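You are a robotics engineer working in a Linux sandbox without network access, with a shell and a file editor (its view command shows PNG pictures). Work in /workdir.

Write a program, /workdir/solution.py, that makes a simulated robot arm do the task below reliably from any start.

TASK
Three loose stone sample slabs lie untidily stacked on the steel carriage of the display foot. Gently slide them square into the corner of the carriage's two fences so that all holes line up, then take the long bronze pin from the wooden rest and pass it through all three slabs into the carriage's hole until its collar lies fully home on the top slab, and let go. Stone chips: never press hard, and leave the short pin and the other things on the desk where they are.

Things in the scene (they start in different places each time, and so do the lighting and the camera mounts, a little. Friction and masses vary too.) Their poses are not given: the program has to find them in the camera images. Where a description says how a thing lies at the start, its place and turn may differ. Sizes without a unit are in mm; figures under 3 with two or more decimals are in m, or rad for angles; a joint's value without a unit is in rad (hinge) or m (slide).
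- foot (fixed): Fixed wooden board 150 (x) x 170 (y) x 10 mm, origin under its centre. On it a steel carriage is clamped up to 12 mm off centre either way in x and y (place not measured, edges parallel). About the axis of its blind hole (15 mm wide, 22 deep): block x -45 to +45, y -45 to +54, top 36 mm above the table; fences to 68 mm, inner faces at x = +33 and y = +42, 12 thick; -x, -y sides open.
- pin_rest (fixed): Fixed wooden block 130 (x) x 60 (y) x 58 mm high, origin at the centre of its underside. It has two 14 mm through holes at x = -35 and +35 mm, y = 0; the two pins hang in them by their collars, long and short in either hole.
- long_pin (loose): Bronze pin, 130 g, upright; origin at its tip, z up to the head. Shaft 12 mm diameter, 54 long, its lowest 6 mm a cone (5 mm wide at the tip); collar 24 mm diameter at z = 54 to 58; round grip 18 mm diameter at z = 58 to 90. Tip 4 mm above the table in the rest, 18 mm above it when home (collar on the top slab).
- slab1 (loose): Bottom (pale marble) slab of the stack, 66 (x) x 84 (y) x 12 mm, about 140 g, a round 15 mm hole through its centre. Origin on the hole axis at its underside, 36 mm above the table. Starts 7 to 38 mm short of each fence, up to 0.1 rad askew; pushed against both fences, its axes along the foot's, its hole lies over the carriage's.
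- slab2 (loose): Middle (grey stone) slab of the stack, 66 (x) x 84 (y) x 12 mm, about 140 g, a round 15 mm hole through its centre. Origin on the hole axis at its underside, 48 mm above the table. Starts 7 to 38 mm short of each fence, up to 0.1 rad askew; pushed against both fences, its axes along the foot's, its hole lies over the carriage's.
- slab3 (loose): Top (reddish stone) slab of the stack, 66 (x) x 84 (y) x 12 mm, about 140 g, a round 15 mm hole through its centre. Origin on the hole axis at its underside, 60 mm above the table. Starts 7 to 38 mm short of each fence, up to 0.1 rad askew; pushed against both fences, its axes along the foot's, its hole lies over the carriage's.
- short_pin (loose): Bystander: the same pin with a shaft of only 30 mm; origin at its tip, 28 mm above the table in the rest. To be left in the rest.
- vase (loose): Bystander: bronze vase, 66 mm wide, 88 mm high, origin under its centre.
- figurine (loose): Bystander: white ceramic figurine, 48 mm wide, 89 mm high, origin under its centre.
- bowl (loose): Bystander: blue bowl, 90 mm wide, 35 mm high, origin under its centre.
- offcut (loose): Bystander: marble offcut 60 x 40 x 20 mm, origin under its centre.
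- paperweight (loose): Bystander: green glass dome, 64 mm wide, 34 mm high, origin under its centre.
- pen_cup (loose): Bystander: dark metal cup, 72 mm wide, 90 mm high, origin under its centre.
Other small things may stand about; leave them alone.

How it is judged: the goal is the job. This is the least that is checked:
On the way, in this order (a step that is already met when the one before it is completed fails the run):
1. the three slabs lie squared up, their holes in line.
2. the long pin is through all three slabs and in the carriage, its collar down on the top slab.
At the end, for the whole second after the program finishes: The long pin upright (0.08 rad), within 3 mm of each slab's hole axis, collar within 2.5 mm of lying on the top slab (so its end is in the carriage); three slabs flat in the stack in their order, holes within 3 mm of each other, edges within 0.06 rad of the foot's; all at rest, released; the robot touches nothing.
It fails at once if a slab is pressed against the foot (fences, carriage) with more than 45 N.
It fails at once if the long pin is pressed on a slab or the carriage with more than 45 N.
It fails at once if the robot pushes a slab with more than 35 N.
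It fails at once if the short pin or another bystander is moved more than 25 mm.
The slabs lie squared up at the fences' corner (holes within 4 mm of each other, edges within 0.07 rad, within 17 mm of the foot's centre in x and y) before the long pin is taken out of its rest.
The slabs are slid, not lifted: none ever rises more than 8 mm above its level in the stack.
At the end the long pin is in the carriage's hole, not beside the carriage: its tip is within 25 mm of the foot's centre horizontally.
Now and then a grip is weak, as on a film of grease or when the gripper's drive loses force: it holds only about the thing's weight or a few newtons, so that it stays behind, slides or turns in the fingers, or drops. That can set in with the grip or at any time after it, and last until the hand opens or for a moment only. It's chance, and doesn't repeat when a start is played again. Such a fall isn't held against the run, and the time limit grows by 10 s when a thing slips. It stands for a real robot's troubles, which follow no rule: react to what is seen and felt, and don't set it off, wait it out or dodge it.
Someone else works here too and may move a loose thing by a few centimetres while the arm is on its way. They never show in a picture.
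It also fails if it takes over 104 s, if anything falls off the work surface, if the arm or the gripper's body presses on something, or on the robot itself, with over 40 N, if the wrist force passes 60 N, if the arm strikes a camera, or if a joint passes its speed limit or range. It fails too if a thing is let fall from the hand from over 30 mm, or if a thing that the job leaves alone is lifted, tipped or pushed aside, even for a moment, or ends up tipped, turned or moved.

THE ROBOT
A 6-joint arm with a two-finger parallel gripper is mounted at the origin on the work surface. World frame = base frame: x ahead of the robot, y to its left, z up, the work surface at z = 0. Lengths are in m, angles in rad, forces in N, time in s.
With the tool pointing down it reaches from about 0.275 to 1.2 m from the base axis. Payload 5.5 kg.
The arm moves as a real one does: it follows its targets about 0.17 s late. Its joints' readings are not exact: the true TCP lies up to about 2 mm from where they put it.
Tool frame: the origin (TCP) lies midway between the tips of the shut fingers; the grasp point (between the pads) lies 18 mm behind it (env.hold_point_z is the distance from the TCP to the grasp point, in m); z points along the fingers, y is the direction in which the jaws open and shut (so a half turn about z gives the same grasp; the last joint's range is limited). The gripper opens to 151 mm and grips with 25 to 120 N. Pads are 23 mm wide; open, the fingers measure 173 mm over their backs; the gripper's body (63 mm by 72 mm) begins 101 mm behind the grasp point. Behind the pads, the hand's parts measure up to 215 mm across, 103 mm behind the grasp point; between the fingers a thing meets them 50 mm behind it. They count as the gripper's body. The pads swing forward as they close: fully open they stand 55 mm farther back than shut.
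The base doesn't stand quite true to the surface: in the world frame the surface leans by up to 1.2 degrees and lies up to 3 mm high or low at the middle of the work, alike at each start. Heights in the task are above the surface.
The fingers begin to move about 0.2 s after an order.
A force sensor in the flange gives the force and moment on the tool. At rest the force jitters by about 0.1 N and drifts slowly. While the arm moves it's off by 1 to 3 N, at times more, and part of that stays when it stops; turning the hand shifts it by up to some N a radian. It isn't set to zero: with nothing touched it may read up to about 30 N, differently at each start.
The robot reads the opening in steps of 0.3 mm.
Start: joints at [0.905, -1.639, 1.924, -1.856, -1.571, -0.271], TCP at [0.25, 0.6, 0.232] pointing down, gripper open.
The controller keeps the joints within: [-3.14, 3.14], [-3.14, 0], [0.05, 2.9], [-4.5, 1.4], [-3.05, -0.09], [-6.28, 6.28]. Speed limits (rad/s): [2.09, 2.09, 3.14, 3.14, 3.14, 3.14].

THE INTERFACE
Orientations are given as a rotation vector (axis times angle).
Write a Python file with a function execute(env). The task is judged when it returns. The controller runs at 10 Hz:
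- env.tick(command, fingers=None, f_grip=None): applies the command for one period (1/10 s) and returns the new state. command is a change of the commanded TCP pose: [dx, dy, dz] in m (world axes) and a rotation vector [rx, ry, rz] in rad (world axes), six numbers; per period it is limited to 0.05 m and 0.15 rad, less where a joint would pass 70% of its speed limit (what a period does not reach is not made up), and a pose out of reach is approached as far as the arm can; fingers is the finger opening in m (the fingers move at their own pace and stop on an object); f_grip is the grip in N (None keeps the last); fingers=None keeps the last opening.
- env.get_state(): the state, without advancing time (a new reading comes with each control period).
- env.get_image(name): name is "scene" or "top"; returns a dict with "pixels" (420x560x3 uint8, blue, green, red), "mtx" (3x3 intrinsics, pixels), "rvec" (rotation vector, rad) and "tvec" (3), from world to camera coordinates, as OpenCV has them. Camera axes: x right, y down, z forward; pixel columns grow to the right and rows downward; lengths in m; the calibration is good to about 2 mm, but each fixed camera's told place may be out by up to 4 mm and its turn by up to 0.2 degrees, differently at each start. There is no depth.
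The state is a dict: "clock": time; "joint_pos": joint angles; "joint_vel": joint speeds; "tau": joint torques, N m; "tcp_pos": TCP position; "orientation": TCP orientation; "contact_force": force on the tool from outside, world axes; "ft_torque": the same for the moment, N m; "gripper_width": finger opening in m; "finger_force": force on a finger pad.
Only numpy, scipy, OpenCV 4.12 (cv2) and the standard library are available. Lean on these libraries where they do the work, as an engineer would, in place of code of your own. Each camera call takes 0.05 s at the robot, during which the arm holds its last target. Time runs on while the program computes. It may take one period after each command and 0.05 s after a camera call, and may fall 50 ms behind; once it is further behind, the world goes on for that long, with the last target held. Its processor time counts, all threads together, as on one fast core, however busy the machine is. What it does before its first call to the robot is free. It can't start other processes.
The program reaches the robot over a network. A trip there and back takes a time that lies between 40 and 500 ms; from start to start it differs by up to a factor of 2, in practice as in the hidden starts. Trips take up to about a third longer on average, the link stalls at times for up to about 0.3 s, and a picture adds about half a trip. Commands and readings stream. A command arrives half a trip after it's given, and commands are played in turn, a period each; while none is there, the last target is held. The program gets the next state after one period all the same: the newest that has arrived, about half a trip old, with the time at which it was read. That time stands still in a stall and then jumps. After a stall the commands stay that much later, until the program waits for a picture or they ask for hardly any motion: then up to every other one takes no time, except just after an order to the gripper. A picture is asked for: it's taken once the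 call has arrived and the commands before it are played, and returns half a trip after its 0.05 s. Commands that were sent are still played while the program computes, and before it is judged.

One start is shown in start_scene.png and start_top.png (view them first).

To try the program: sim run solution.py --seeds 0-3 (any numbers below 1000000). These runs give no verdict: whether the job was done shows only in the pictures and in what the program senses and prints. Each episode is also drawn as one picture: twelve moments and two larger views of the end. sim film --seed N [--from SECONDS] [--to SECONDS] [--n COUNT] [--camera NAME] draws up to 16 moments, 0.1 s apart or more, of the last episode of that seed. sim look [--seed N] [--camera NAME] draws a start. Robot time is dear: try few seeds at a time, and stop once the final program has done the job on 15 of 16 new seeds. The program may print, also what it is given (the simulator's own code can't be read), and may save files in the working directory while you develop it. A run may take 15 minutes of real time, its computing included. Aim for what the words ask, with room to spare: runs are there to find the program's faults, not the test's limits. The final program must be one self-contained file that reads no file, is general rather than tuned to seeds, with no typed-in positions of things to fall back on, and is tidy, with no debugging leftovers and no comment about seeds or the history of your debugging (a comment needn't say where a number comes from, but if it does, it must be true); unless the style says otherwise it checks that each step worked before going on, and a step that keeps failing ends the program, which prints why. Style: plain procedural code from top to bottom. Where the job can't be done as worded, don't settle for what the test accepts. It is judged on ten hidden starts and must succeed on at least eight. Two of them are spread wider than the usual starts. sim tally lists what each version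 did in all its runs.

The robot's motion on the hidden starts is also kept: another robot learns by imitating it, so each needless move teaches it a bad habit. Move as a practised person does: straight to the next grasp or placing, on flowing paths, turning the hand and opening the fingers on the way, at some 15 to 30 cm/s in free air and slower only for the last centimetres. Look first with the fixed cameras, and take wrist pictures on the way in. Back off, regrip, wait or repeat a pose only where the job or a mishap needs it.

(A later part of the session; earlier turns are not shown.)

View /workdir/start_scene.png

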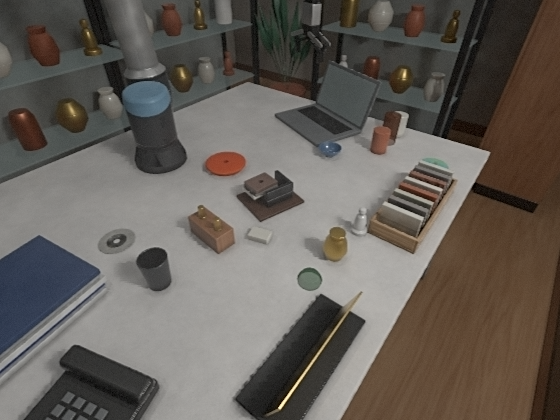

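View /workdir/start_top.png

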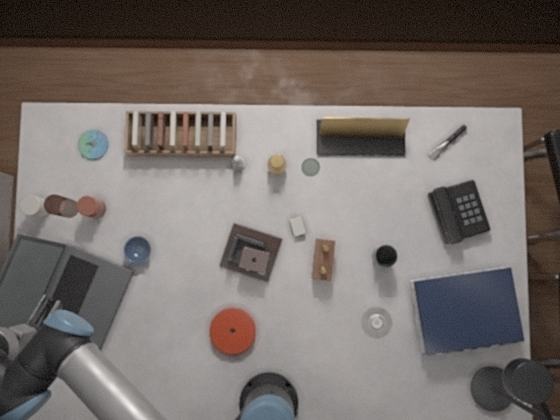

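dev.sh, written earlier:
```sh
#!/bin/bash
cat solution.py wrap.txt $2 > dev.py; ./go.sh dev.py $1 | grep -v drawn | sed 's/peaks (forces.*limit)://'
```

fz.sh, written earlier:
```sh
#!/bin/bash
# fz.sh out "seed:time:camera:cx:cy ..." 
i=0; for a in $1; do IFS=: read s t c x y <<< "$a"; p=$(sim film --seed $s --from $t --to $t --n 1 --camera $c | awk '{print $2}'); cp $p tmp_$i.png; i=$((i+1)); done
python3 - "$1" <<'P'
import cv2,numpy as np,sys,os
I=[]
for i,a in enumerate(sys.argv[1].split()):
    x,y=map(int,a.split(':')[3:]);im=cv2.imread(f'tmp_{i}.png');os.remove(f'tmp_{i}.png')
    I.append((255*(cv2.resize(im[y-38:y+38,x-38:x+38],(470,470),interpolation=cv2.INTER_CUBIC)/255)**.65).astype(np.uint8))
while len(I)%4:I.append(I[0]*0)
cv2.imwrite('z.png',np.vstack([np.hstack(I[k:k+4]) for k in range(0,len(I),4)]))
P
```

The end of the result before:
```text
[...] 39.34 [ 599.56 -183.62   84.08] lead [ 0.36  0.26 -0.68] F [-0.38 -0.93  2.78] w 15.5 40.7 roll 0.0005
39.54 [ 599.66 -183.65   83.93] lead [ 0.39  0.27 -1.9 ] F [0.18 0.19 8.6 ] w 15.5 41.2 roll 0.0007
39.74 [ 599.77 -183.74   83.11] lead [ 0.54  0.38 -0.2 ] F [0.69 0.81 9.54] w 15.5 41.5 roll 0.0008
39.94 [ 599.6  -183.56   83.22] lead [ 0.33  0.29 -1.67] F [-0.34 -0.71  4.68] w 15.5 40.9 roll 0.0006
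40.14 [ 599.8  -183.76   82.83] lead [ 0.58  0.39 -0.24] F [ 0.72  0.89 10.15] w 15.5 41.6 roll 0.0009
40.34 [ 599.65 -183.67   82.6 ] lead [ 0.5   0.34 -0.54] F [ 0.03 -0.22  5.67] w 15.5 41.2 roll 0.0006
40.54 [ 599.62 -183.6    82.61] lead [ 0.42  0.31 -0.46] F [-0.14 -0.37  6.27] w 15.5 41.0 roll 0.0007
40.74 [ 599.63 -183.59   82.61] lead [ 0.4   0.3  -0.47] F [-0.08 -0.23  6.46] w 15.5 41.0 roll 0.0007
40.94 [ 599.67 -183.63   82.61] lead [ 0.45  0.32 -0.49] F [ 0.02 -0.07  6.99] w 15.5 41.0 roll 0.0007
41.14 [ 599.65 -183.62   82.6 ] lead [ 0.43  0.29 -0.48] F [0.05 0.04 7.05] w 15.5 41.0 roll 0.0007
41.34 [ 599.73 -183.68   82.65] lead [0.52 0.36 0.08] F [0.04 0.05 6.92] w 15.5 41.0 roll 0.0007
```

```bash
cd /workdir && cat -n solution.py
```

```bash
cd /workdir && cat dev.sh wrap.txt lg.py fz.sh; sim tally | tail -30
```

```text
     1	"""Squares three slabs against the carriage's fences and pins them with the long pin.
     2	
     3	Lengths are in mm and in the desk's frame (z = 0 on its surface) unless said otherwise.
     4	A pose is (x, y, yaw). The two pins look alike in the rest, so they are told apart by
     5	touch: a long shaft can be rocked only half as far in its hole as a short one.
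     6	"""
     7	import itertools
     8	from types import SimpleNamespace
     9	
    10	import cv2
    11	import numpy as np
    12	from scipy.ndimage import convolve1d
    13	from scipy.spatial.transform import Rotation
    14	
    15	# The desk's lean and height in the robot's base frame: a calibration, measured by touch.
    16	DESK_TURN = Rotation.from_rotvec([0.0081, 0.0036, 0.0])
    17	DESK_ORIGIN = np.array([0.0, 0.0, 3.4])
    18	UP = np.array([0.0, 0.0, 1.0])
    19	
    20	# Shapes, as lists of boxes (low corner, high corner) in their own frames.
    21	BOARD = [((-75, -85, 0), (75, 85, 10))]
    22	CARRIAGE = [((-45, -45, 10), (45, 54, 36)), ((33, -45, 36), (45, 54, 68)), ((-45, 42, 36), (45, 54, 68))]
    23	STACK = [((-33, -42, 36), (33, 42, 72))]
    24	REST = [((-65, -30, 0), (65, 30, 58))]
    25	PIN_HEADS = [((x - 6, -6, 58), (x + 6, 6, 94)) for x in (-35, 35)]
    26	FENCE_PLAN = [(33, -45), (45, -45), (45, 54), (-45, 54), (-45, 42), (33, 42), (33, -45)]
    27	SLAB_HALF = np.array([33.0, 42.0])
    28	STACK_TOP = 72.0
    29	REST_TOP = 58.0
    30	SHAFT = 54.0
    31	
    32	# The hand.
    33	PERIOD = 0.1
    34	LEVER = 0.41           # m from the force sensor to the fingertips
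    35	PAD_EDGE = 12.0        # from the TCP to the side of the pads
    36	OPENING = 40.0         # for pushing and for passing over a pin's head
    37	GRIP = 40.0            # N
    38	EMPTY = 12.0           # a smaller opening holds no pin
    39	PUSH_HEIGHT = 39.3     # of the TCP: the fingertips are then level with the middle of the bottom slab
    40	CLEAR_HEIGHT = 115.0   # above everything in the work area
    41	ABOVE_COLLAR = 6.5     # of the TCP over the underside of a held pin's collar
    42	HOVER = 30.0           # of a carried pin's tip over the hole it is to enter
    43	HAND_SAG = 9.3         # N of apparent side force for each radian that the hand's weight is tilted
    44	YIELD = 0.035          # mm a period that the hand gives way for each N from the side
    45	
    46	FIRM_PUSH = 9.0        # N: well over the stack's sliding friction
    47	LONG_PLAY = 0.092      # rad: between the rocking play of the long pin and that of the short one
    48	
    49	# Turns blue, green, red into brightness and two emphasised colour differences.
    50	OPPONENT = np.float32([[1, 1, 1], [0, -6, 6], [-5, 5, 0]]) / 3
    51	
    52	
    53	# ---------------------------------------------------------------- geometry
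    54	
    55	def turn(yaw):
    56	    return np.array([[np.cos(yaw), -np.sin(yaw), 0], [np.sin(yaw), np.cos(yaw), 0], [0, 0, 1]])
    57	
    58	
    59	def place(points, pose):
    60	    """Points of a thing's own frame, the thing standing at the pose."""
    61	    return np.asarray(points, float) @ turn(pose[2]).T + [pose[0], pose[1], 0]
    62	
    63	
    64	def level(point, height):
    65	    return np.array([point[0], point[1], height], float)
    66	
    67	
    68	def rectangle(box, height):
    69	    (x0, y0, _), (x1, y1, _) = box
    70	    return [(x0, y0, height), (x1, y0, height), (x1, y1, height), (x0, y1, height), (x0, y0, height)]
    71	
    72	
    73	def circle(x, radius, height):
    74	    return [(x + radius * np.cos(a), radius * np.sin(a), height) for a in np.linspace(0, 2 * np.pi, 17)]
    75	
    76	
    77	def edges_along(*paths):
    78	    """Points spread along polylines, each with the line's direction there."""
    79	    edges = []
    80	    for path in paths:
    81	        for a, b in zip(np.array(path[:-1], float), path[1:]):
    82	            length = np.linalg.norm(b - a)
    83	            count = max(1, int(length / 4) - 1)
    84	            edges += [(a + (b - a) * (i + 1) / (count + 1), (b - a) / length) for i in range(count)]
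    85	    return np.array(edges)
    86	
    87	
    88	BOARD_EDGES = edges_along(rectangle(BOARD[0], 0), rectangle(BOARD[0], 10))
    89	CARRIAGE_EDGES = edges_along([(x, y, 68) for x, y in FENCE_PLAN], rectangle(CARRIAGE[0], 10),
    90	                             *([(x, y, 36), (x, y, 68)] for x, y in FENCE_PLAN[1:]))
    91	SLAB_EDGES = edges_along(rectangle(STACK[0], STACK_TOP), circle(0, 7.5, STACK_TOP))
    92	REST_EDGES = edges_along(rectangle(REST[0], 0), rectangle(REST[0], REST_TOP), circle(-35, 9, 94), circle(35, 9, 94),
    93	                         *([(x, y, 0), (x, y, REST_TOP)] for x in (-65, 65) for y in (-30, 30)))
    94	
    95	
    96	# ---------------------------------------------------------------- seeing
    97	
    98	def shifted(view, shift):
    99	    """The view corrected so that what it showed at p + shift lies at p."""
   100	    matrix = view["matrix"].copy()
   101	    matrix[:, 3] += matrix[:, :2] @ shift[:2]
   102	    return dict(view, matrix=matrix, eye=view["eye"] - level(shift, 0))
   103	
   104	
   105	def slopes_of(image):
   106	    return [cv2.Sobel(image, -1, 1, 0, scale=1 / 8), cv2.Sobel(image, -1, 0, 1, scale=1 / 8)]
   107	
   108	
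   109	def look(env, name, offset=(0, 0)):
   110	    shot = env.get_image(name)
   111	    camera = Rotation.from_rotvec(np.ravel(shot["rvec"]))
   112	    rotation = (camera * DESK_TURN).as_matrix()
   113	    origin = camera.apply(DESK_ORIGIN) + 1000 * np.ravel(shot["tvec"])
   114	    pixels = cv2.GaussianBlur(shot["pixels"].astype(np.float32), (0, 0), 0.6)
   115	    return shifted({"pixels": pixels, "slopes": slopes_of(cv2.transform(pixels, OPPONENT)),
   116	                    "eye": -rotation.T @ origin, "matrix": shot["mtx"] @ np.c_[rotation, origin]}, offset)
   117	
   118	
   119	def hue_only(view):
   120	    """The view with only the steps in hue, which part steel from wood whatever the shadows."""
   121	    hues = cv2.transform(np.log(view["pixels"] + 5), OPPONENT * np.float32([[0], [0], [1]]))
   122	    return dict(view, slopes=slopes_of(800 * hues))
   123	
   124	
   125	def project(view, points):
   126	    image = points @ view["matrix"][:, :3].T + view["matrix"][:, 3]
   127	    return (image[..., :2] / image[..., 2:]).astype(np.float32)
   128	
   129	
   130	def sample(view, points):
   131	    """Colours at a grid of points."""
   132	    return cv2.remap(view["pixels"], project(view, points), None, cv2.INTER_LINEAR, borderMode=cv2.BORDER_REPLICATE)
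   133	
   134	
   135	def level_grid(low, high, step, height):
   136	    grid = np.mgrid[low[0]:high[0]:step, low[1]:high[1]:step]
   137	    return np.dstack([*grid, np.full_like(grid[0], height)])
   138	
   139	
   140	def search(view, paint, yaws, height):
   141	    """Match score and coarse pose of a thing anywhere in front of the robot; paint lists (boxes, offset, colour)."""
   142	    step = 5.0
   143	    grid = level_grid((150, -650), (950, 650), step, height)
   144	    plan = sample(view, grid)
   145	    plan = cv2.transform(np.log((plan + 10) / (np.median(plan, (0, 1)) + 10)), OPPONENT)
   146	    outermost = paint[0][0][0]
   147	    half = int(np.hypot(*outermost[1][:2]) / step) + 3
   148	    best = -1.0, None
   149	    for yaw in yaws:
   150	        template = np.full((2 * half + 1, 2 * half + 1, 3), 160, np.float32)
   151	        for boxes, offset, colour in paint:
   152	            for box in boxes:
   153	                outline = place(np.add(rectangle(box, 0), offset), (0, 0, yaw))
   154	                cv2.fillConvexPoly(template, np.int32(16 * (outline[:, 1::-1] / step + half)), colour, shift=4)
   155	        template = cv2.GaussianBlur(cv2.transform(np.log((template + 10) / 170), OPPONENT), (0, 0), 0.8)
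   156	        _, score, _, (column, row) = cv2.minMaxLoc(cv2.matchTemplate(plan, template, cv2.TM_CCOEFF_NORMED))
   157	        if score > best[0]:
   158	            best = score, level(grid[row + half, column + half], yaw)
   159	    return best
   160	
   161	
   162	def visible(view, edges, pose, things, outline=False):
   163	    """The view, the edge points that none of the (boxes, pose) things hides, and their directions in the picture.
   164	
   165	    For an outline, points with one of the things behind them are left out too.
   166	    """
   167	    points = place(edges[:, 0], pose)
   168	    along = project(view, place(edges.sum(1), pose)) - project(view, points)
   169	    seen = np.ones(len(points), bool)
   170	    for boxes, where in things:
   171	        start = (points - level(where, 0)) @ turn(where[2])
   172	        ray = (view["eye"] - points) @ turn(where[2])
   173	        for low, high in boxes:
   174	            a, b = (np.add(low, 0.02) - start) / ray, (np.subtract(high, 0.02) - start) / ray
   175	            enter, leave = np.minimum(a, b).max(1), np.maximum(a, b).min(1)
   176	            seen &= (enter > leave) | ((leave < 0) & (not outline))
   177	    return view, points[seen], along[seen]
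   178	
   179	
   180	def fit(edge_sets, pose, reach):
   181	    """The pose within reach (x, y, yaw) of the given one that lays the edges on the strongest colour steps."""
   182	    edge_sets = [(view, (points - level(pose, 0)) @ turn(pose[2]), along)
   183	                 for view, points, along in edge_sets if len(points)]
   184	    reach = np.array(reach, float)
   185	    count = 2 * max(3, int(reach[0] / 2)) + 1
   186	    while reach[0] > 0.3:
   187	        steps = np.linspace(-1, 1, count)
   188	        shifts = np.array(list(itertools.product(steps * reach[0], steps * reach[1], [0]))) @ turn(pose[2]).T
   189	        yaws = np.unique(np.linspace(-1, 1, 5) * reach[2])
   190	        scores = np.zeros((len(yaws), len(shifts)))
   191	        for (view, points, along), (row, yaw) in itertools.product(edge_sets, enumerate(yaws)):
   192	            where = project(view, place(points, pose + [0, 0, yaw]) + shifts[:, None])
   193	            du, dv = (cv2.remap(slope, where, None, cv2.INTER_CUBIC) for slope in view["slopes"])
   194	            across = du * along[:, 1, None] - dv * along[:, 0, None]
   195	            scores[row] += np.log1p(np.linalg.norm(across, axis=2) / 8).sum(1)
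   196	        row, column = np.unravel_index(scores.argmax(), scores.shape)
   197	        pose = pose + shifts[column] + [0, 0, yaws[row]]
   198	        reach, count = reach * [2.5 / count, 2.5 / count, 0.4], 7
   199	    return pose
   200	
   201	
   202	def survey(env):
   203	    """Poses of the carriage's hole, the top slab and the rest, midway between what the two cameras say."""
   204	    top, scene = look(env, "top"), look(env, "scene")
   205	    foot_paint = [(BOARD, 0, (50, 52, 68)), (CARRIAGE, 0, (55, 55, 55)), (STACK, -22, (100, 104, 124))]
   206	    rest_paint = [(REST, 0, (80, 102, 140)), (PIN_HEADS, 0, (90, 135, 165))]
   207	    foot_score, board = search(top, foot_paint, np.arange(-np.pi, np.pi, np.pi / 16), 20)
   208	    rest_score, rest = search(top, rest_paint, np.arange(-np.pi / 2, np.pi / 2, np.pi / 16), REST_TOP)
   209	    if min(foot_score, rest_score) < 0.5:
   210	        raise RuntimeError("the foot or the pin rest is not to be seen")
   211	    board = fit([visible(top, BOARD_EDGES, board, [(BOARD, board)], True)], board, (10, 10, 0.14))
   212	    rest = fit([visible(top, REST_EDGES, rest, [(REST, rest)])], rest, (10, 10, 0.16))
   213	    slab = level(place([-22, -22, 0], board), board[2])
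   214	    slab = fit([visible(top, SLAB_EDGES, slab, [])], slab, (24, 24, 0.14))
   215	
   216	    # How far the scene camera disagrees with the top camera: overall first, then at the foot.
   217	    things = [(BOARD, board), (STACK, slab), (REST + PIN_HEADS, rest)]
   218	    foot_edges = [visible(scene, BOARD_EDGES, board, things + [(CARRIAGE, board)], True),
   219	                  visible(scene, SLAB_EDGES, slab, things)]
   220	    gap = fit(foot_edges + [visible(scene, REST_EDGES, rest, things)], np.zeros(3), (20, 20, 0))
   221	    gap += fit([(shifted(scene, gap), *edges[1:]) for edges in foot_edges], np.zeros(3), (3, 3, 0))
   222	    offsets = {"top": -gap / 2, "scene": gap / 2}
   223	    views = [shifted(top, offsets["top"]), shifted(scene, offsets["scene"])]
   224	    board, slab, rest = (pose + gap / 2 for pose in (board, slab, rest))
   225	
   226	    things = [(BOARD, board), (STACK, slab), (REST + PIN_HEADS, rest)]
   227	    with_carriage = things + [(CARRIAGE, board)]
   228	    board = fit([visible(view, BOARD_EDGES, board, with_carriage, True) for view in views], board, (2, 2, 0.03))
   229	    steel = visible(hue_only(views[0]), CARRIAGE_EDGES, board, with_carriage[1:], True)
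   230	    hole = fit([steel] + [visible(view, CARRIAGE_EDGES, board, with_carriage) for view in views], board, (12, 12, 0))
   231	    rest = (rest + fit([visible(views[1], REST_EDGES, rest, things)], rest, (6, 6, 0.02))) / 2
   232	    return SimpleNamespace(hole=hole, slab=slab, rest=rest, offsets=offsets, camera_error=np.zeros(3))
   233	
   234	
   235	def find_slab_hole(view, near):
   236	    """Place of the top slab's hole, a dark spot in an evenly lit ring; None if it is hidden."""
   237	    grid = level_grid(near[:2] - 75, near[:2] + 75, 1.0, STACK_TOP)
   238	    plan = sample(view, grid).mean(2)
   239	    radius = np.hypot(*np.mgrid[-20:21, -20:21])
   240	    disc, ring = (np.float32(mask / mask.sum()) for mask in (radius < 6.5, (radius > 12) & (radius < 20)))
   241	    around = cv2.filter2D(plan, -1, ring)
   242	    spread = np.sqrt(np.maximum(cv2.filter2D(plan ** 2, -1, ring) - around ** 2, 0))
   243	    score = (around - cv2.filter2D(plan, -1, disc) - 1.5 * spread) / (around + 20)
   244	    _, best, _, (column, row) = cv2.minMaxLoc(score[20:-20, 20:-20])
   245	    print("hole score", round(best, 2), grid[row + 20, column + 20, :2] - near[:2])  # DEV
   246	    return level(grid[row + 20, column + 20], 0) if best > 0.06 else None
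   247	
   248	
   249	def bronze_plan(view, spot, heights):
   250	    """How much yellower than their sides the points of an upright strip are, and the strip's direction.
   251	
   252	    The strip faces the camera, stands on the spot and is sampled from -12 to 12 mm across.
   253	    """
   254	    across = np.cross(UP, view["eye"] - spot)
   255	    across /= np.linalg.norm(across)
   256	    grid = level(spot, 0) + heights[:, None, None] * UP + np.arange(-28, 29)[:, None] * across
   257	    colours = sample(view, grid) / np.median(sample(view, level_grid((300, -300), (750, 300), 15.0, 0)), (0, 1))
   258	    yellow = cv2.blur(colours[..., 1] - colours[..., 0], (5, 3))
   259	    return yellow[:, 16:-16] - (yellow[:, :-32] + yellow[:, 32:]) / 2, across
   260	
   261	
   262	def pin_stands(view, spot, base):
   263	    """Whether a pin's head stands at the spot, its collar at the height given."""
< truncated lines 264-353 >
...)
   354	    if not wait_until(arm, lambda: arm.width > 26):
   355	        raise RuntimeError("the fingers do not open")
   356	
   357	
   358	# ---------------------------------------------------------------- squaring the slabs
   359	
   360	def push_start(desk, axis):
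   361	    """Where the fingers come down for the push along the foot's x (0) or y (1): behind all three slabs."""
   362	    slab = (desk.slab - desk.hole) @ turn(desk.hole[2])
   363	    gap = max(min(12 - slab[axis], 38), -slab[axis]) + 9
   364	    behind = -(SLAB_HALF[axis] + PAD_EDGE + gap)
   365	    return place([behind, min(slab[1], 0), PUSH_HEIGHT] if axis == 0 else [-4, behind, PUSH_HEIGHT], desk.hole)
   366	
   367	
   368	def push(arm, desk, axis):
   369	    """Slides the stack against a fence; returns how far beyond the expected place it stopped.
   370	
   371	    The arm is stiff and hears late, so near the fence the command keeps only a short lead
   372	    over the last known position: that bounds the force. The hand gives way sideways and
   373	    upward, since the pads' friction would otherwise lock the slabs askew.
   374	    """
   375	    axes = turn(desk.hole[2])
   376	    ahead = axes[:, axis]
   377	    expected = desk.hole @ ahead - SLAB_HALF[axis] - PAD_EDGE
   378	    give, pressed = np.zeros(2), []
   379	    yielding = np.array([axes[:, 1 - axis], UP])
   380	    for _ in range(160):
   381	        remaining, load = expected - arm.at @ ahead, -arm.force @ ahead
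   382	        pressed = pressed + [remaining] if load > 0.75 * FIRM_PUSH else []
   383	        if len(pressed) > 6 and pressed[-5] - remaining < 0.15:
   384	            print("push", axis, round(remaining, 1), arm.force @ axes, give, len(pressed))  # DEV
   385	            tick(arm, arm.goal + ahead * ((arm.at - arm.goal) @ ahead - 1.5))
   386	            return -remaining
   387	        if remaining < -28:
   388	            break
   389	        lead = 1.9 + 0.1 * max(0, load) + 0.45 * max(0, remaining - 8)
   390	        step = np.clip(lead - (arm.goal - arm.at) @ ahead, 0, 5 if load < FIRM_PUSH else 0)
   391	        given = np.clip(give + [0.025, 0.009] * (yielding @ arm.force), [-3, 0], [3, 1.2]) if load > 1 else give
   392	        tick(arm, arm.goal + step * ahead + (given - give) @ yielding)
   393	        give = given
   394	    raise RuntimeError("the slabs did not come to rest against a fence")
   395	
   396	
   397	def correct_cameras(desk, shift):
   398	    """Moves what is known by sight alone by a shift that was found by touch."""
   399	    desk.rest, desk.camera_error = desk.rest + shift, desk.camera_error + shift
   400	    desk.offsets = {name: offset - shift for name, offset in desk.offsets.items()}
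   401	
   402	
   403	def square_slabs(arm, desk, legs):
   404	    """Pushes the stack to each fence in turn, the two fingers spread along its face to hold it square.
   405	
   406	    Takes the legs that lead clear of the last job, and returns those that lead clear of this one.
   407	    """
   408	    axes = turn(desk.hole[2])
   409	    yaw = (desk.hole[2] + np.pi / 2) % np.pi - np.pi / 2
   410	    travel(arm, legs + [(level(push_start(desk, 0), CLEAR_HEIGHT), 280, pointing_down(yaw))], OPENING)
   411	    seen = find_slab_hole(look(arm.env, "scene", desk.offsets["scene"]), desk.slab)
   412	    legs = []
   413	    if seen is not None and np.linalg.norm((seen - desk.slab)[:2]) > 6:
   414	        desk.slab = level(seen, desk.slab[2])
   415	        legs = [(level(push_start(desk, 0), CLEAR_HEIGHT), 150)]
   416	
   417	    for axis in (0, 1):
   418	        travel(arm, legs + [(push_start(desk, axis), 120)])
   419	        wait_until(arm, lambda: arm.at[2] < PUSH_HEIGHT + 4)
   420	        zero_force(arm)
   421	        shift = axes[:, axis] * push(arm, desk, axis)
   422	        desk.hole, desk.slab = desk.hole + shift, desk.slab + shift
   423	        correct_cameras(desk, shift)
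   424	        back = arm.goal - 7 * axes[:, axis]
   425	        legs = [(back, 50), (level(back, 88), 130),
   426	                (level(push_start(desk, 1), 88), 150, pointing_down(yaw + np.pi / 2))]
   427	    desk.slab = desk.hole
   428	    return [(back, 50), (level(back, CLEAR_HEIGHT), 170)]
   429	
   430	
   431	def slabs_are_square(arm, desk):
   432	    """Whether the top slab is seen where it was felt to stop, as nearly as the cameras can tell."""
   433	    square = True
   434	    for name in ("scene", "top"):
   435	        seen = find_slab_hole(look(arm.env, name, desk.offsets[name]), desk.hole)
   436	        if seen is None:
   437	            continue
   438	        miss = level(desk.hole - seen, 0)
   439	        if np.linalg.norm(miss) < 4:
   440	            return True
   441	        if np.linalg.norm(miss + desk.camera_error) < 9:
   442	            # The slab's hole is a surer mark than the fences, which were then misjudged.
   443	            correct_cameras(desk, miss)
   444	            return True
   445	        square, desk.slab = False, level(seen, desk.hole[2])
   446	    return square
   447	
   448	
   449	# ---------------------------------------------------------------- the pins
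   450	
   451	def grip_is_firm(arm):
   452	    return arm.squeeze > 0.6 * GRIP and arm.width > EMPTY
   453	
   454	
   455	def clear_of(arm):
   456	    return [(level(arm.goal, max(arm.goal[2], CLEAR_HEIGHT + 5)), 150)]
   457	
   458	
   459	def pin_spots(desk):
   460	    return place([(-35, 0, 0), (35, 0, 0)], desk.rest)
   461	
   462	
   463	def grip_pin(arm, spot, legs):
   464	    """Comes down over a pin in the rest, unless already there, and closes on it."""
   465	    way_in = legs + [(level(spot, CLEAR_HEIGHT), 250)] if np.linalg.norm((arm.goal - spot)[:2]) > 5 else []
   466	    travel(arm, way_in + [(level(spot, REST_TOP + ABOVE_COLLAR), 100)])
   467	    arrive(arm)
   468	    zero_force(arm)
   469	    tick(arm, opening=EMPTY - 4)
   470	    return wait_until(arm, lambda: grip_is_firm(arm), 14)
   471	
   472	
   473	def ease_pin(arm):
   474	    """Eases the gripped pin's collar just off the rest and its shaft off the hole's wall."""
   475	    tick(arm, arm.goal + 1.4 * UP)
   476	    for count in range(25):
   477	        if not grip_is_firm(arm):
   478	            break
   479	        if count >= 3 and np.linalg.norm(arm.force[:2]) < 0.6:
   480	            return True
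   481	        tick(arm, arm.goal + give_way(arm))
   482	    return False
   483	
   484	
   485	def rocking_play(arm):
   486	    """The angle through which the held pin swings about its hole's mouth, felt no further than needed.
   487	
   488	    Infinite if that is more than a long pin's; None if the grip failed meanwhile.
   489	    """
   490	    upright, origin = arm.rotation, arm.goal
   491	    hinge = upright.apply([1, 0, 0])
   492	    pivot = level(origin, REST_TOP)
   493	
   494	    def tilt(angle):
   495	        swing = Rotation.from_rotvec(angle * hinge)
   496	        tick(arm, pivot + swing.apply(origin - pivot), swing * upright)
   497	
   498	    angle, play, firm = 0.0, 0.0, True
   499	    for way in (1, -1):
   500	        limit = min(0.068, LONG_PLAY - play)
   501	        for _ in range(60):
   502	            reached = way * (arm.turned * upright.inv()).as_rotvec() @ hinge
   503	            load = -way * arm.force @ np.cross(UP, hinge) - HAND_SAG * reached
   504	            firm = firm and grip_is_firm(arm)
   505	            if load > 1.2 or reached > limit - 0.002 or not firm:
   506	                break
   507	            angle = way * min(way * angle + (0.02 if way * angle < 0 else 0.006), limit, max(reached, 0) + 0.025)
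   508	            tilt(angle)
   509	        print("rock", way, round(reached, 3), round(load, 2), firm)  # DEV
   510	        play += reached if load > 1.2 else np.inf
   511	        if play > LONG_PLAY or not firm:
   512	            break
   513	    for share in (0.6, 0.25, 0.0):
   514	        tilt(share * angle)
   515	    return play if firm else None
   516	
   517	
   518	def set_back(arm):
   519	    """Leaves a pin that was only eased up where it was."""
   520	    tick(arm, level(arm.goal, REST_TOP + ABOVE_COLLAR + 0.3))
   521	    let_go(arm)
   522	
   523	
   524	def lower_pin(arm, top, slid, doubt=0.0):
   525	    """Passes the held pin into the hole under it until it bears; returns the collar's height over the hole's top.
   526	
   527	    The pin hangs lower in the fingers than it was gripped by slid, and perhaps by as much as doubt more.
   528	    """
   529	    zero_force(arm)
   530	    stuck = 0
   531	    for _ in range(300):
   532	        gap = arm.at[2] - ABOVE_COLLAR - slid - top
   533	        bearing = arm.force[2] > 5
   534	        stuck = stuck + 1 if bearing else 0
   535	        if (bearing and gap < 3) or stuck > 12 or arm.width < EMPTY or gap + slid < -1.5:
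   536	            break
   537	        entering = 3.0 + 0.6 * max(0, gap - doubt - SHAFT, SHAFT - 7 - gap)
   538	        seating = 1.0 + 0.4 * max(0, gap - doubt - 3)
   539	        lead = min(entering, seating, 6 if gap < SHAFT else 20)
   540	        # When the cone catches on a rim, the hand stops and lets it slide in sideways.
   541	        height = arm.at[2] - 0.5 if bearing else np.clip(arm.at[2] - lead, arm.goal[2] - 6, arm.goal[2])
   542	        tick(arm, level(arm.goal + give_way(arm), height))
   543	    print("lowered", round(gap, 2), arm.force, arm.width, arm.squeeze)  # DEV
   544	    tick(arm, level(arm.goal, arm.at[2] + 0.1))
   545	    return gap
   546	
   547	
   548	def hover_over(spot, top):
   549	    return level(spot, top + ABOVE_COLLAR + SHAFT + HOVER)
   550	
   551	
   552	def aim_pin(arm, view, hole):
   553	    """Brings the tip of the hovering pin over the hole; returns how far it has slid, and the doubt about that."""
   554	    tip = arm.goal - (ABOVE_COLLAR + SHAFT) * UP
   555	    error = find_tip(view, tip)
   556	    if error is None:
   557	        return 0.0, 25.0
   558	    across = np.cross(UP, view["eye"] - tip)
   559	    across /= np.linalg.norm(across)
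   560	    miss = (tip + error - hole) @ across
   561	    print("miss", round(miss, 1))  # DEV
   562	    # The pads centre the pin between them: it can only be out along their width.
   563	    pad_width = arm.rotation.apply([1, 0, 0])
   564	    if abs(miss) > 3 and abs(pad_width @ across) > 0.4:
   565	        travel(arm, [(arm.goal - pad_width * miss / (pad_width @ across), 40)])
   566	    return max(0.0, -error[2]), 0.0
   567	
   568	
   569	def insert_pin(arm, desk):
   570	    """From the hover over the stack, passes the pin home; False if the way is not clear and it is still held."""
   571	    for _ in range(2):
   572	        arrive(arm)
   573	        view = look(arm.env, "scene", desk.offsets["scene"])
   574	        seen = find_slab_hole(view, desk.hole)
   575	        if seen is not None and np.linalg.norm((seen - desk.hole)[:2]) > 7:
   576	            desk.slab = level(seen, desk.hole[2])
   577	            break
   578	        slid, doubt = aim_pin(arm, view, level(desk.hole, 0) if seen is None else seen)
   579	        # Once the whole cone is in the carriage, only the collar can bear.
   580	        if lower_pin(arm, STACK_TOP, slid, doubt) < 11 or arm.width < EMPTY:
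   581	            return True
   582	        print("The pin bore on something early; drawing it out to look.")
   583	        if not travel(arm, [(hover_over(arm.goal, STACK_TOP), 80)], stop=lambda: arm.width < EMPTY):
   584	            return True
   585	    return False
   586	
   587	
   588	def return_pin(arm):
   589	    if lower_pin(arm, REST_TOP, 0.0, 25.0) > 30 and arm.width > EMPTY:
   590	        raise RuntimeError("the pin does not go back into the rest")
   591	    let_go(arm)
   592	
   593	
   594	def carry_pin(arm, desk):
   595	    """Takes the held pin to the stack, or back into the rest if that goes wrong, and lets go.
   596	
   597	    False if the slabs turned out not to be square.
   598	    """
   599	    spot = arm.goal
   600	
   601	    def slipping():
   602	        over_rest = np.linalg.norm((arm.goal - spot)[:2]) < 2
   603	        return arm.width < EMPTY or (over_rest and not grip_is_firm(arm))
   604	
   605	    way = [(hover_over(spot, STACK_TOP + 12), 130), (hover_over(desk.hole, STACK_TOP), 220)]
   606	    if not travel(arm, way, stop=slipping):
   607	        print("The grip failed on the way.")
   608	        return_pin(arm)
   609	        return True
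   610	    if insert_pin(arm, desk):
   611	        let_go(arm)
   612	        return True
   613	    print("The holes are not in line; taking the pin back.")
   614	    travel(arm, [(hover_over(spot, STACK_TOP), 220)])
   615	    arrive(arm)
   616	    return_pin(arm)
   617	    return False
   618	
   619	
   620	def do_job(env):
   621	    arm = connect(env)
   622	    desk = survey(env)
   623	    square, known_long, side, legs = False, False, None, []
   624	
   625	    for _ in range(7):
   626	        if not square:
   627	            legs = square_slabs(arm, desk, legs)
   628	            if side is None:
   629	                side = np.linalg.norm(pin_spots(desk) - arm.goal, axis=1).argmin()
   630	            travel(arm, legs + [(level(pin_spots(desk)[side], CLEAR_HEIGHT), 250)])
   631	            square, legs = slabs_are_square(arm, desk), []
   632	            if not square:
   633	                print("The slabs are not square.")
   634	                continue
   635	
   636	        held = grip_pin(arm, pin_spots(desk)[side], legs) and ease_pin(arm)
   637	        print("centred", (arm.goal - pin_spots(desk)[side]) @ turn(desk.hole[2]))  # DEV
   638	        if held and not known_long:
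   639	            play = rocking_play(arm)
   640	            held = play is not None
   641	            known_long = held and play <= LONG_PLAY
   642	        if not (held and known_long):
   643	            print("That is the short pin." if held else "No firm grip.")
   644	            set_back(arm)
   645	            side, legs = 1 - side if held else side, clear_of(arm)
   646	            continue
   647	
   648	        square, legs = carry_pin(arm, desk), []
   649	        print("moved", (arm.goal - desk.hole) @ turn(desk.hole[2]))  # DEV
   650	        travel(arm, [(level(arm.goal, max(arm.goal[2], 150)), 150)])
   651	        view = look(env, "scene", desk.offsets["scene"])
   652	        if pin_stands(view, level(desk.hole, 0), STACK_TOP):
   653	            print("The slabs are pinned.")
   654	            return
   655	        if not pin_stands(view, pin_spots(desk)[side], REST_TOP):
   656	            look(env, "top")  # DEV
   657	            raise RuntimeError("the pin is neither home nor in the rest")
   658	    raise RuntimeError("too many tries")
   659	
   660	
   661	def execute(env):
   662	    try:
   663	        do_job(env)
   664	    except RuntimeError as reason:
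   665	        print("Stopped:", reason)
```

```text
#!/bin/bash
cat solution.py wrap.txt $2 > dev.py; ./go.sh dev.py $1 | grep -v drawn | sed 's/peaks (forces.*limit)://'


import pickle as _p, time as _t, sys as _s
np.set_printoptions(precision=2,suppress=True,linewidth=200)
_LOG=[];_IMS=[];_execute=execute;_tick=tick;_A=[None];_survey=survey;_D=[None]
def tick(arm,*a,**k):
    _tick(arm,*a,**k);_A[0]=arm;s=arm.env.get_state()
    _LOG.append((_s._getframe(1).f_code.co_name,s['clock'],arm.goal,arm.at,arm.force,arm.width,arm.squeeze,arm.turned.as_matrix(),s))
def survey(env):
    _D[0]=_survey(env);return _D[0]
class _Env:
    def __init__(s,e):s.e=e;s.tick=e.tick;s.get_state=e.get_state
    def get_image(s,n):
        im=s.e.get_image(n);d=_D[0]
        _IMS.append((n,im,None if _A[0] is None else (_A[0].goal,_A[0].rotation.as_matrix()),None if d is None else {k:v for k,v in vars(d).items() if k!='backdrop'},s.e.get_state()['clock']));return im
def execute(env):
    k=_t.time_ns();print('KEY',k)
    try:_execute(_Env(env))
    finally:_p.dump((_LOG,_IMS),open(f'/workdir/data/r{k}.pkl','wb'))
import pickle,sys,numpy as np
np.set_printoptions(precision=2,suppress=True,linewidth=200)
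L,I=pickle.load(open(f'data/run{sys.argv[1]}.pkl','rb'))
for tag,t,g,a,f,w,ff,R,s in L:
    if any(tag.startswith(x) for x in sys.argv[2:]):
        yaw=np.arctan2(R[1,0],R[0,0]);
        T=np.array([[np.cos(yaw),-np.sin(yaw),0],[np.sin(yaw),np.cos(yaw),0],[0,0,1]])
        print(tag,round(t,2),a,'lead',(g-a)@T,'F',f@T,'w',round(w,1),round(ff,1),'roll',round(R[2,1],4))
#!/bin/bash
# fz.sh out "seed:time:camera:cx:cy ..." 
i=0; for a in $1; do IFS=: read s t c x y <<< "$a"; p=$(sim film --seed $s --from $t --to $t --n 1 --camera $c | awk '{print $2}'); cp $p tmp_$i.png; i=$((i+1)); done
python3 - "$1" <<'P'
import cv2,numpy as np,sys,os
I=[]
for i,a in enumerate(sys.argv[1].split()):
    x,y=map(int,a.split(':')[3:]);im=cv2.imread(f'tmp_{i}.png');os.remove(f'tmp_{i}.png')
    I.append((255*(cv2.resize(im[y-38:y+38,x-38:x+38],(470,470),interpolation=cv2.INTER_CUBIC)/255)**.65).astype(np.uint8))
while len(I)%4:I.append(I[0]*0)
cv2.imwrite('z.png',np.vstack([np.hstack(I[k:k+4]) for k in range(0,len(I),4)]))
P
version 1, cap.py: 6 runs, on seeds 0-5; peak wrist force 0 N, highest fall 0 mm, largest shift of a thing to be left alone 0 mm
version 2, e1.py: 1 runs, on seeds 0; peak wrist force 60 N, highest fall 0 mm, largest shift of a thing to be left alone 0 mm
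version 3, e1.py: 1 runs, on seeds 0; peak wrist force 24 N, highest fall 0 mm, largest shift of a thing to be left alone 0 mm
version 4, cap.py: 18 runs, on seeds 6-23; peak wrist force 0 N, highest fall 0 mm, largest shift of a thing to be left alone 0 mm
version 5, e2.py: 2 runs, on seeds 0-1; peak wrist force 19 N, highest fall 0 mm, largest shift of a thing to be left alone 1 mm
version 6, e2.py: 4 runs, on seeds 2-5; peak wrist force 38 N, highest fall 1 mm, largest shift of a thing to be left alone 1 mm
version 7, e3.py: 1 runs, on seeds 2; peak wrist force 30 N, highest fall 0 mm, largest shift of a thing to be left alone 0 mm
version 8, e3.py: 1 runs, on seeds 0; peak wrist force 13 N, highest fall 0 mm, largest shift of a thing to be left alone 0 mm
version 9, dev.py: 4 runs, on seeds 1-4; peak wrist force 22 N, highest fall 0 mm, largest shift of a thing to be left alone 1 mm
version 10, dev.py: 8 runs, on seeds 5-12; peak wrist force 65 N, highest fall 0 mm, largest shift of a thing to be left alone 1 mm
version 11, dev.py: 4 runs, on seeds 8,10,12-13; peak wrist force 29 N, highest fall 0 mm, largest shift of a thing to be left alone 1 mm
The program as it stands hasn't run.
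```

```bash
cd /workdir && sed -n 260,356p solution.py; python3 lg.py 8 push
```

```bash
cd /workdir && python3 lg.py 8 lower; python3 lg.py 12 push; python3 lg.py 13 push lower
```

```text


def pin_stands(view, spot, base):
    """Whether a pin's head stands at the spot, its collar at the height given."""
    plan, _ = bronze_plan(view, spot, base + np.arange(0.0, 70))
    along = plan.max(1)
    print("stands", along[12:34].mean(), along[52:62].mean())  # DEV
    return along[12:34].mean() > 0.04 and along[52:62].mean() < 0.5 * along[12:34].mean()


def find_tip(view, expected):
    """How far the held pin's tip is from where it is expected, across the view and downward; None if unclear."""
    drops = np.arange(-25.0, 36)
    plan, across = bronze_plan(view, expected, expected[2] - drops)
    along = plan.max(1)
    shaft = np.median(along[:15])
    ends = np.flatnonzero((along < 0.5 * shaft) & (drops > -10))
    if shaft < 0.03 or not len(ends):
        return None
    aside = plan[ends[0] - 16:ends[0] - 3].sum(0).argmax() - 12
    print("tip", shaft, aside, drops[ends[0]])  # DEV
    return aside * across - drops[ends[0]] * UP


# ---------------------------------------------------------------- moving

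def pointing_down(yaw):
    return Rotation.from_euler("xz", [np.pi, yaw])


def read(arm, state):
    """Takes in a state. Side forces come from the moments, which are much quieter than the forces."""
    arm.at = DESK_TURN.inv().apply(1000 * state["tcp_pos"] - DESK_ORIGIN)
    arm.turned = DESK_TURN.inv() * Rotation.from_rotvec(state["orientation"])
    arm.width = 1000 * state["gripper_width"]
    arm.squeeze = state["finger_force"]
    moment = state["ft_torque"]
    arm.force = np.array([-moment[1] / LEVER, moment[0] / LEVER, state["contact_force"][2]]) - arm.tare


def connect(env):
    arm = SimpleNamespace(env=env, tare=np.zeros(3))
    read(arm, env.get_state())
    arm.goal, arm.rotation = arm.at, arm.turned
    return arm


def zero_force(arm):
    arm.tare, arm.force = arm.tare + arm.force, np.zeros(3)


def tick(arm, goal=None, rotation=None, opening=None):
    goal = arm.goal if goal is None else goal
    rotation = arm.rotation if rotation is None else rotation
    command = DESK_TURN.apply([(goal - arm.goal) / 1000, (rotation * arm.rotation.inv()).as_rotvec()])
    arm.goal, arm.rotation = goal, rotation
    read(arm, arm.env.tick(command.ravel(), None if opening is None else opening / 1000, GRIP))


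def travel(arm, legs, opening=None, stop=lambda: False):
    """Flows through legs of (point, speed in mm/s[, rotation]), rounding the corners; False if it was stopped."""
    start = arm.rotation
    knots, times = [np.r_[arm.goal, 0, 0, 0]], [0.0]
    for point, speed, *rotation in legs:
        knots.append(np.r_[point, (rotation[0] * start.inv()).as_rotvec() if rotation else knots[-1][3:]])
        change = knots[-1] - knots[-2]
        times.append(times[-1] + max(np.linalg.norm(change[:3]) / speed, np.linalg.norm(change[3:]) / 1.3))
    clock = np.arange(-2, np.ceil(times[-1] / PERIOD) + 3) * PERIOD
    path = np.stack([np.interp(clock, times, column) for column in np.transpose(knots)], 1)
    for step in convolve1d(path, np.array([1, 2, 3, 2, 1]) / 9, axis=0, mode="nearest")[1:]:
        tick(arm, step[:3], Rotation.from_rotvec(step[3:]) * start, opening)
        if stop():
            return False
    return True


def wait_until(arm, done, periods=15):
    for _ in range(periods):
        if done():
            return True
        tick(arm)
    return done()


def arrive(arm):
    wait_until(arm, lambda: np.linalg.norm(arm.at - arm.goal) < 1.0)


def give_way(arm):
    return level(np.clip(YIELD * arm.force, -0.4, 0.4), 0)


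def let_go(arm):
    tick(arm, opening=OPENING)
    if not wait_until(arm, lambda: arm.width > 26):
        raise RuntimeError("the fingers do not open")

push 5.91 [ 533.01 -227.63   40.67] lead [ 5.04 -0.04 -1.37] F [-0.02  0.01  0.18] w 40.0 0.0 roll -0.0002
push 6.01 [ 533.44 -227.5    39.76] lead [ 9.59 -0.03 -0.46] F [-0.25 -0.01  0.77] w 40.0 0.0 roll -0.0001
push 6.11 [ 535.83 -226.71   39.46] lead [11.99 -0.01 -0.16] F [-0.14 -0.03  0.5 ] w 40.0 0.0 roll -0.0
push 6.21 [ 539.64 -225.53   39.38] lead [ 9.38  0.08 -0.08] F [-0.07 -0.05 -0.03] w 40.0 0.0 roll 0.0001
push 6.31 [ 543.51 -224.31   39.29] lead [7.5  0.14 0.01] F [-3.63  0.    2.81] w 40.0 2.0 roll 0.0001
push 6.41 [ 546.4  -223.38   39.35] lead [ 7.06  0.18 -0.03] F [-4.23 -0.05  3.31] w 40.0 2.3 roll 0.0003
push 6.51 [ 548.71 -222.57   39.3 ] lead [6.35 0.14 0.05] F [-4.54 -0.03  3.27] w 40.0 2.4 roll 0.0002
push 6.61 [ 550.99 -221.87   39.33] lead [5.34 0.2  0.06] F [-4.41 -0.01  3.08] w 40.0 2.4 roll 0.0003
push 6.71 [ 552.97 -221.17   39.34] lead [4.53 0.16 0.07] F [-4.34 -0.01  2.92] w 40.0 2.3 roll 0.0002
push 6.81 [ 554.57 -220.62   39.37] lead [3.99 0.15 0.07] F [-5.28 -0.09  3.47] w 40.0 2.9 roll 0.0003
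push 6.91 [ 555.89 -220.23   39.36] lead [3.64 0.2  0.11] F [-5.22 -0.29  3.07] w 40.0 2.8 roll 0.0003
push 7.01 [ 557.12 -219.81   39.41] lead [3.09 0.19 0.09] F [-4.88 -0.39  2.82] w 40.0 2.6 roll 0.0003
push 7.11 [ 558.2  -219.41   39.4 ] lead [2.62 0.14 0.12] F [-4.6  -0.49  2.38] w 40.0 2.4 roll 0.0003
push 7.21 [ 559.05 -219.1    39.43] lead [2.32 0.1  0.11] F [-4.39 -0.5   1.94] w 40.0 2.3 roll 0.0002
push 7.31 [ 559.81 -218.84   39.46] lead [1.99 0.08 0.1 ] F [-4.18 -0.51  1.42] w 40.0 2.2 roll 0.0002
push 7.41 [ 560.46 -218.63   39.46] lead [1.74 0.07 0.12] F [-4.09 -0.66  1.55] w 40.0 2.1 roll 0.0002
push 7.51 [ 561.   -218.48   39.48] lead [1.75 0.08 0.11] F [-3.82 -0.7   1.55] w 40.0 2.0 roll 0.0002
push 7.61 [ 561.41 -218.38   39.51] lead [1.86 0.11 0.1 ] F [-6.19 -0.71  3.58] w 40.0 3.2 roll 0.0002
push 7.71 [ 561.73 -218.38   39.52] lead [2.22 0.19 0.11] F [-9.33 -0.37  6.15] w 40.0 4.9 roll 0.0004
push 7.81 [ 562.05 -218.31   39.55] lead [1.9  0.22 0.14] F [-12.44  -0.14   8.32] w 40.0 6.5 roll 0.0004
push 7.91 [ 562.33 -218.31   39.53] lead [1.63 0.3  0.23] F [-15.33   0.02  10.19] w 40.0 8.1 roll 0.0005
push 8.01 [ 562.55 -218.26   39.61] lead [1.41 0.32 0.24] F [-16.9    0.31  11.57] w 40.0 8.9 roll 0.0006
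push 8.11 [ 562.59 -218.23   39.66] lead [1.36 0.32 0.31] F [-17.18   0.2   11.24] w 40.0 9.0 roll 0.0006
push 8.21 [ 562.61 -218.2    39.69] lead [1.32 0.3  0.38] F [-16.29  -0.22   9.63] w 40.0 8.5 roll 0.0005
push 8.31 [ 562.6  -218.12   39.72] lead [1.31 0.22 0.43] F [-15.74  -0.59   8.12] w 40.0 8.2 roll 0.0004
push 8.41 [ 562.64 -218.09   39.79] lead [1.27 0.18 0.43] F [-14.28  -0.63   5.92] w 40.0 7.4 roll 0.0003
push 8.51 [ 562.66 -218.     39.78] lead [-1.55  0.11  0.44] F [-13.87  -1.2    5.21] w 40.0 7.1 roll 0.0001
push 11.31 [ 625.12 -275.87   40.47] lead [ 4.93 -0.07 -1.17] F [ 0.01 -0.03  0.49] w 40.0 0.0 roll -0.0001
push 11.41 [ 625.03 -275.53   39.69] lead [ 9.57 -0.04 -0.39] F [-0.2  -0.01  0.26] w 40.0 0.0 roll -0.0001
push 11.51 [ 624.27 -273.2    39.44] lead [12.13 -0.02 -0.14] F [-0.1  -0.01  0.63] w 40.0 0.0 roll 0.0
push 11.61 [ 623.01 -269.44   39.35] lead [11.74 -0.02 -0.05] F [-0.02  0.01  0.57] w 40.0 0.0 roll 0.0
push 11.71 [ 621.57 -265.12   39.3 ] lead [ 9.36 -0.02  0.  ] F [0.04 0.03 0.53] w 40.0 0.0 roll -0.0
push 11.81 [ 620.29 -261.29   39.26] lead [ 7.83 -0.02  0.04] F [0.08 0.01 1.01] w 40.0 0.0 roll -0.0
push 11.91 [ 619.31 -258.27   39.27] lead [ 6.88 -0.    0.03] F [ 0.03 -0.01  0.58] w 40.0 0.0 roll -0.0
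push 12.01 [ 618.58 -255.85   39.38] lead [ 6.1   0.08 -0.08] F [-0.74 -0.29  0.4 ] w 40.0 0.4 roll 0.0002
push 12.11 [ 617.79 -253.58   39.36] lead [ 5.16  0.05 -0.06] F [-0.89 -0.03  0.61] w 40.0 0.5 roll 0.0001
push 12.21 [ 617.31 -251.96   39.55] lead [ 4.8   0.11 -0.25] F [-2.88  0.55  0.42] w 40.0 1.5 roll 0.0003
push 12.31 [ 616.68 -250.37   39.49] lead [ 4.22  0.03 -0.18] F [-3.28  0.74  1.17] w 40.0 1.7 roll 0.0001
push 12.41 [ 616.21 -248.99   39.51] lead [ 3.75  0.04 -0.19] F [-3.54  1.06  1.09] w 40.0 1.9 roll 0.0001
push 12.51 [ 615.78 -247.86   39.55] lead [ 3.36  0.02 -0.23] F [-3.69  1.27  1.08] w 40.0 2.0 roll 0.0
push 12.61 [ 615.45 -246.84   39.59] lead [ 2.98  0.06 -0.26] F [-3.81  1.43  0.94] w 40.0 2.0 roll 0.0001
push 12.71 [ 615.1  -245.89   39.56] lead [ 2.56  0.07 -0.21] F [-3.63  1.27  0.61] w 40.0 1.9 roll 0.0001
push 12.81 [ 614.79 -245.12   39.52] lead [ 2.27  0.05 -0.17] F [-3.52  0.98  0.62] w 40.0 1.9 roll 0.0
push 12.91 [ 614.54 -244.46   39.52] lead [ 2.01  0.04 -0.17] F [-3.49  1.08  0.32] w 40.0 1.8 roll 0.0
push 13.01 [ 614.33 -243.94   39.53] lead [ 1.84  0.04 -0.17] F [-3.45  1.07  0.31] w 40.0 1.8 roll -0.0
push 13.11 [ 614.11 -243.38   39.49] lead [ 1.65  0.03 -0.13] F [-3.47  1.12 -0.05] w 40.0 1.8 roll -0.0
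push 13.21 [ 614.01 -242.99   39.55] lead [ 1.84  0.09 -0.2 ] F [-3.43  1.1  -0.35] w 40.0 1.8 roll 0.0001
push 13.31 [ 613.82 -242.62   39.57] lead [ 1.83  0.06 -0.21] F [-3.45  1.1  -0.17] w 40.0 1.8 roll 0.0001
push 13.41 [ 613.62 -242.14   39.56] lead [ 1.72  0.05 -0.2 ] F [-3.26  0.92  0.09] w 40.0 1.7 roll 0.0
push 13.51 [ 613.48 -241.7    39.54] lead [ 1.77  0.07 -0.19] F [-3.31  0.91 -0.09] w 40.0 1.8 roll 0.0
push 13.61 [ 613.27 -241.27   39.51] lead [ 1.76  0.04 -0.16] F [-3.34  0.94  0.2 ] w 40.0 1.8 roll -0.0
push 13.71 [ 613.11 -240.91   39.57] lead [ 1.84  0.02 -0.21] F [-3.33  0.96  0.04] w 40.0 1.8 roll 0.0
push 13.81 [ 612.93 -240.39   39.5 ] lead [ 1.69  0.04 -0.15] F [-3.37  1.03  0.32] w 40.0 1.8 roll -0.0
push 13.91 [ 612.74 -239.96   39.51] lead [ 1.77  0.02 -0.15] F [-3.19  0.88  0.36] w 40.0 1.7 roll 0.0
push 14.01 [ 612.63 -239.55   39.55] lead [ 1.8   0.07 -0.19] F [-3.09  0.83 -0.16] w 40.0 1.6 roll 0.0001
push 14.11 [ 612.4  -239.08   39.49] lead [ 1.69  0.02 -0.13] F [-3.    0.79  0.06] w 40.0 1.6 roll -0.0
push 14.21 [ 612.24 -238.6    39.5 ] lead [ 1.7   0.04 -0.14] F [-2.9   0.67 -0.07] w 40.0 1.5 roll 0.0
push 14.31 [ 612.13 -238.16   39.53] lead [ 1.74  0.09 -0.17] F [-2.85  0.58 -0.11] w 40.0 1.5 roll 0.0001
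push 14.41 [ 611.91 -237.7    39.46] lead [ 1.67  0.04 -0.1 ] F [-2.8   0.54 -0.31] w 40.0 1.5 roll 0.0
push 14.51 [ 611.75 -237.3    39.49] lead [ 1.75  0.03 -0.14] F [-2.78  0.49 -0.08] w 40.0 1.5 roll 0.0001
push 14.61 [ 611.67 -237.     39.59] lead [ 1.87  0.06 -0.24] F [-4.48  0.66 -0.1 ] w 40.0 2.4 roll 0.0001
push 14.71 [ 611.59 -236.75   39.71] lead [ 2.09  0.08 -0.36] F [-5.87  0.93 -0.2 ] w 40.0 3.1 roll 0.0001
push 14.81 [ 611.43 -236.46   39.72] lead [ 2.17  0.04 -0.37] F [-7.07  1.52 -0.48] w 40.0 3.7 roll 0.0001
push 14.91 [ 611.32 -236.19   39.83] lead [ 2.31  0.07 -0.48] F [-8.32  2.17 -0.77] w 40.0 4.4 roll 0.0001
push 15.01 [ 611.21 -235.99   39.92] lead [ 2.51  0.08 -0.58] F [-9.47  2.83 -0.09] w 40.0 5.0 roll 0.0
push 15.11 [ 611.04 -235.72   39.96] lead [ 2.2   0.08 -0.62] F [-10.67   3.46  -0.13] w 40.0 5.6 roll -0.0
push 15.21 [ 610.9  -235.58   40.04] lead [ 2.02  0.07 -0.7 ] F [-11.67   3.9    0.31] w 40.0 6.1 roll -0.0001
push 15.31 [ 610.84 -235.44   40.08] lead [ 1.87  0.16 -0.73] F [-12.05   4.02   0.34] w 40.0 6.3 roll -0.0
push 15.41 [ 610.72 -235.43   40.06] lead [ 1.83  0.15 -0.71] F [-12.1    4.    -0.01] w 40.0 6.3 roll -0.0
push 15.51 [ 610.6  -235.44   40.05] lead [ 1.79  0.13 -0.7 ] F [-12.11   3.99   0.47] w 40.0 6.3 roll -0.0001
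push 15.61 [ 610.54 -235.44   40.1 ] lead [ 1.77  0.17 -0.75] F [-12.11   3.96   0.01] w 40.0 6.3 roll -0.0001
push 15.71 [ 610.43 -235.45   40.07] lead [ 1.75  0.17 -0.72] F [-11.94   3.87   0.12] w 40.0 6.2 roll -0.0
push 15.81 [ 610.33 -235.41   40.03] lead [-1.57  0.08 -0.68] F [-11.75   3.69  -0.04] w 40.0 6.1 roll -0.0001
```

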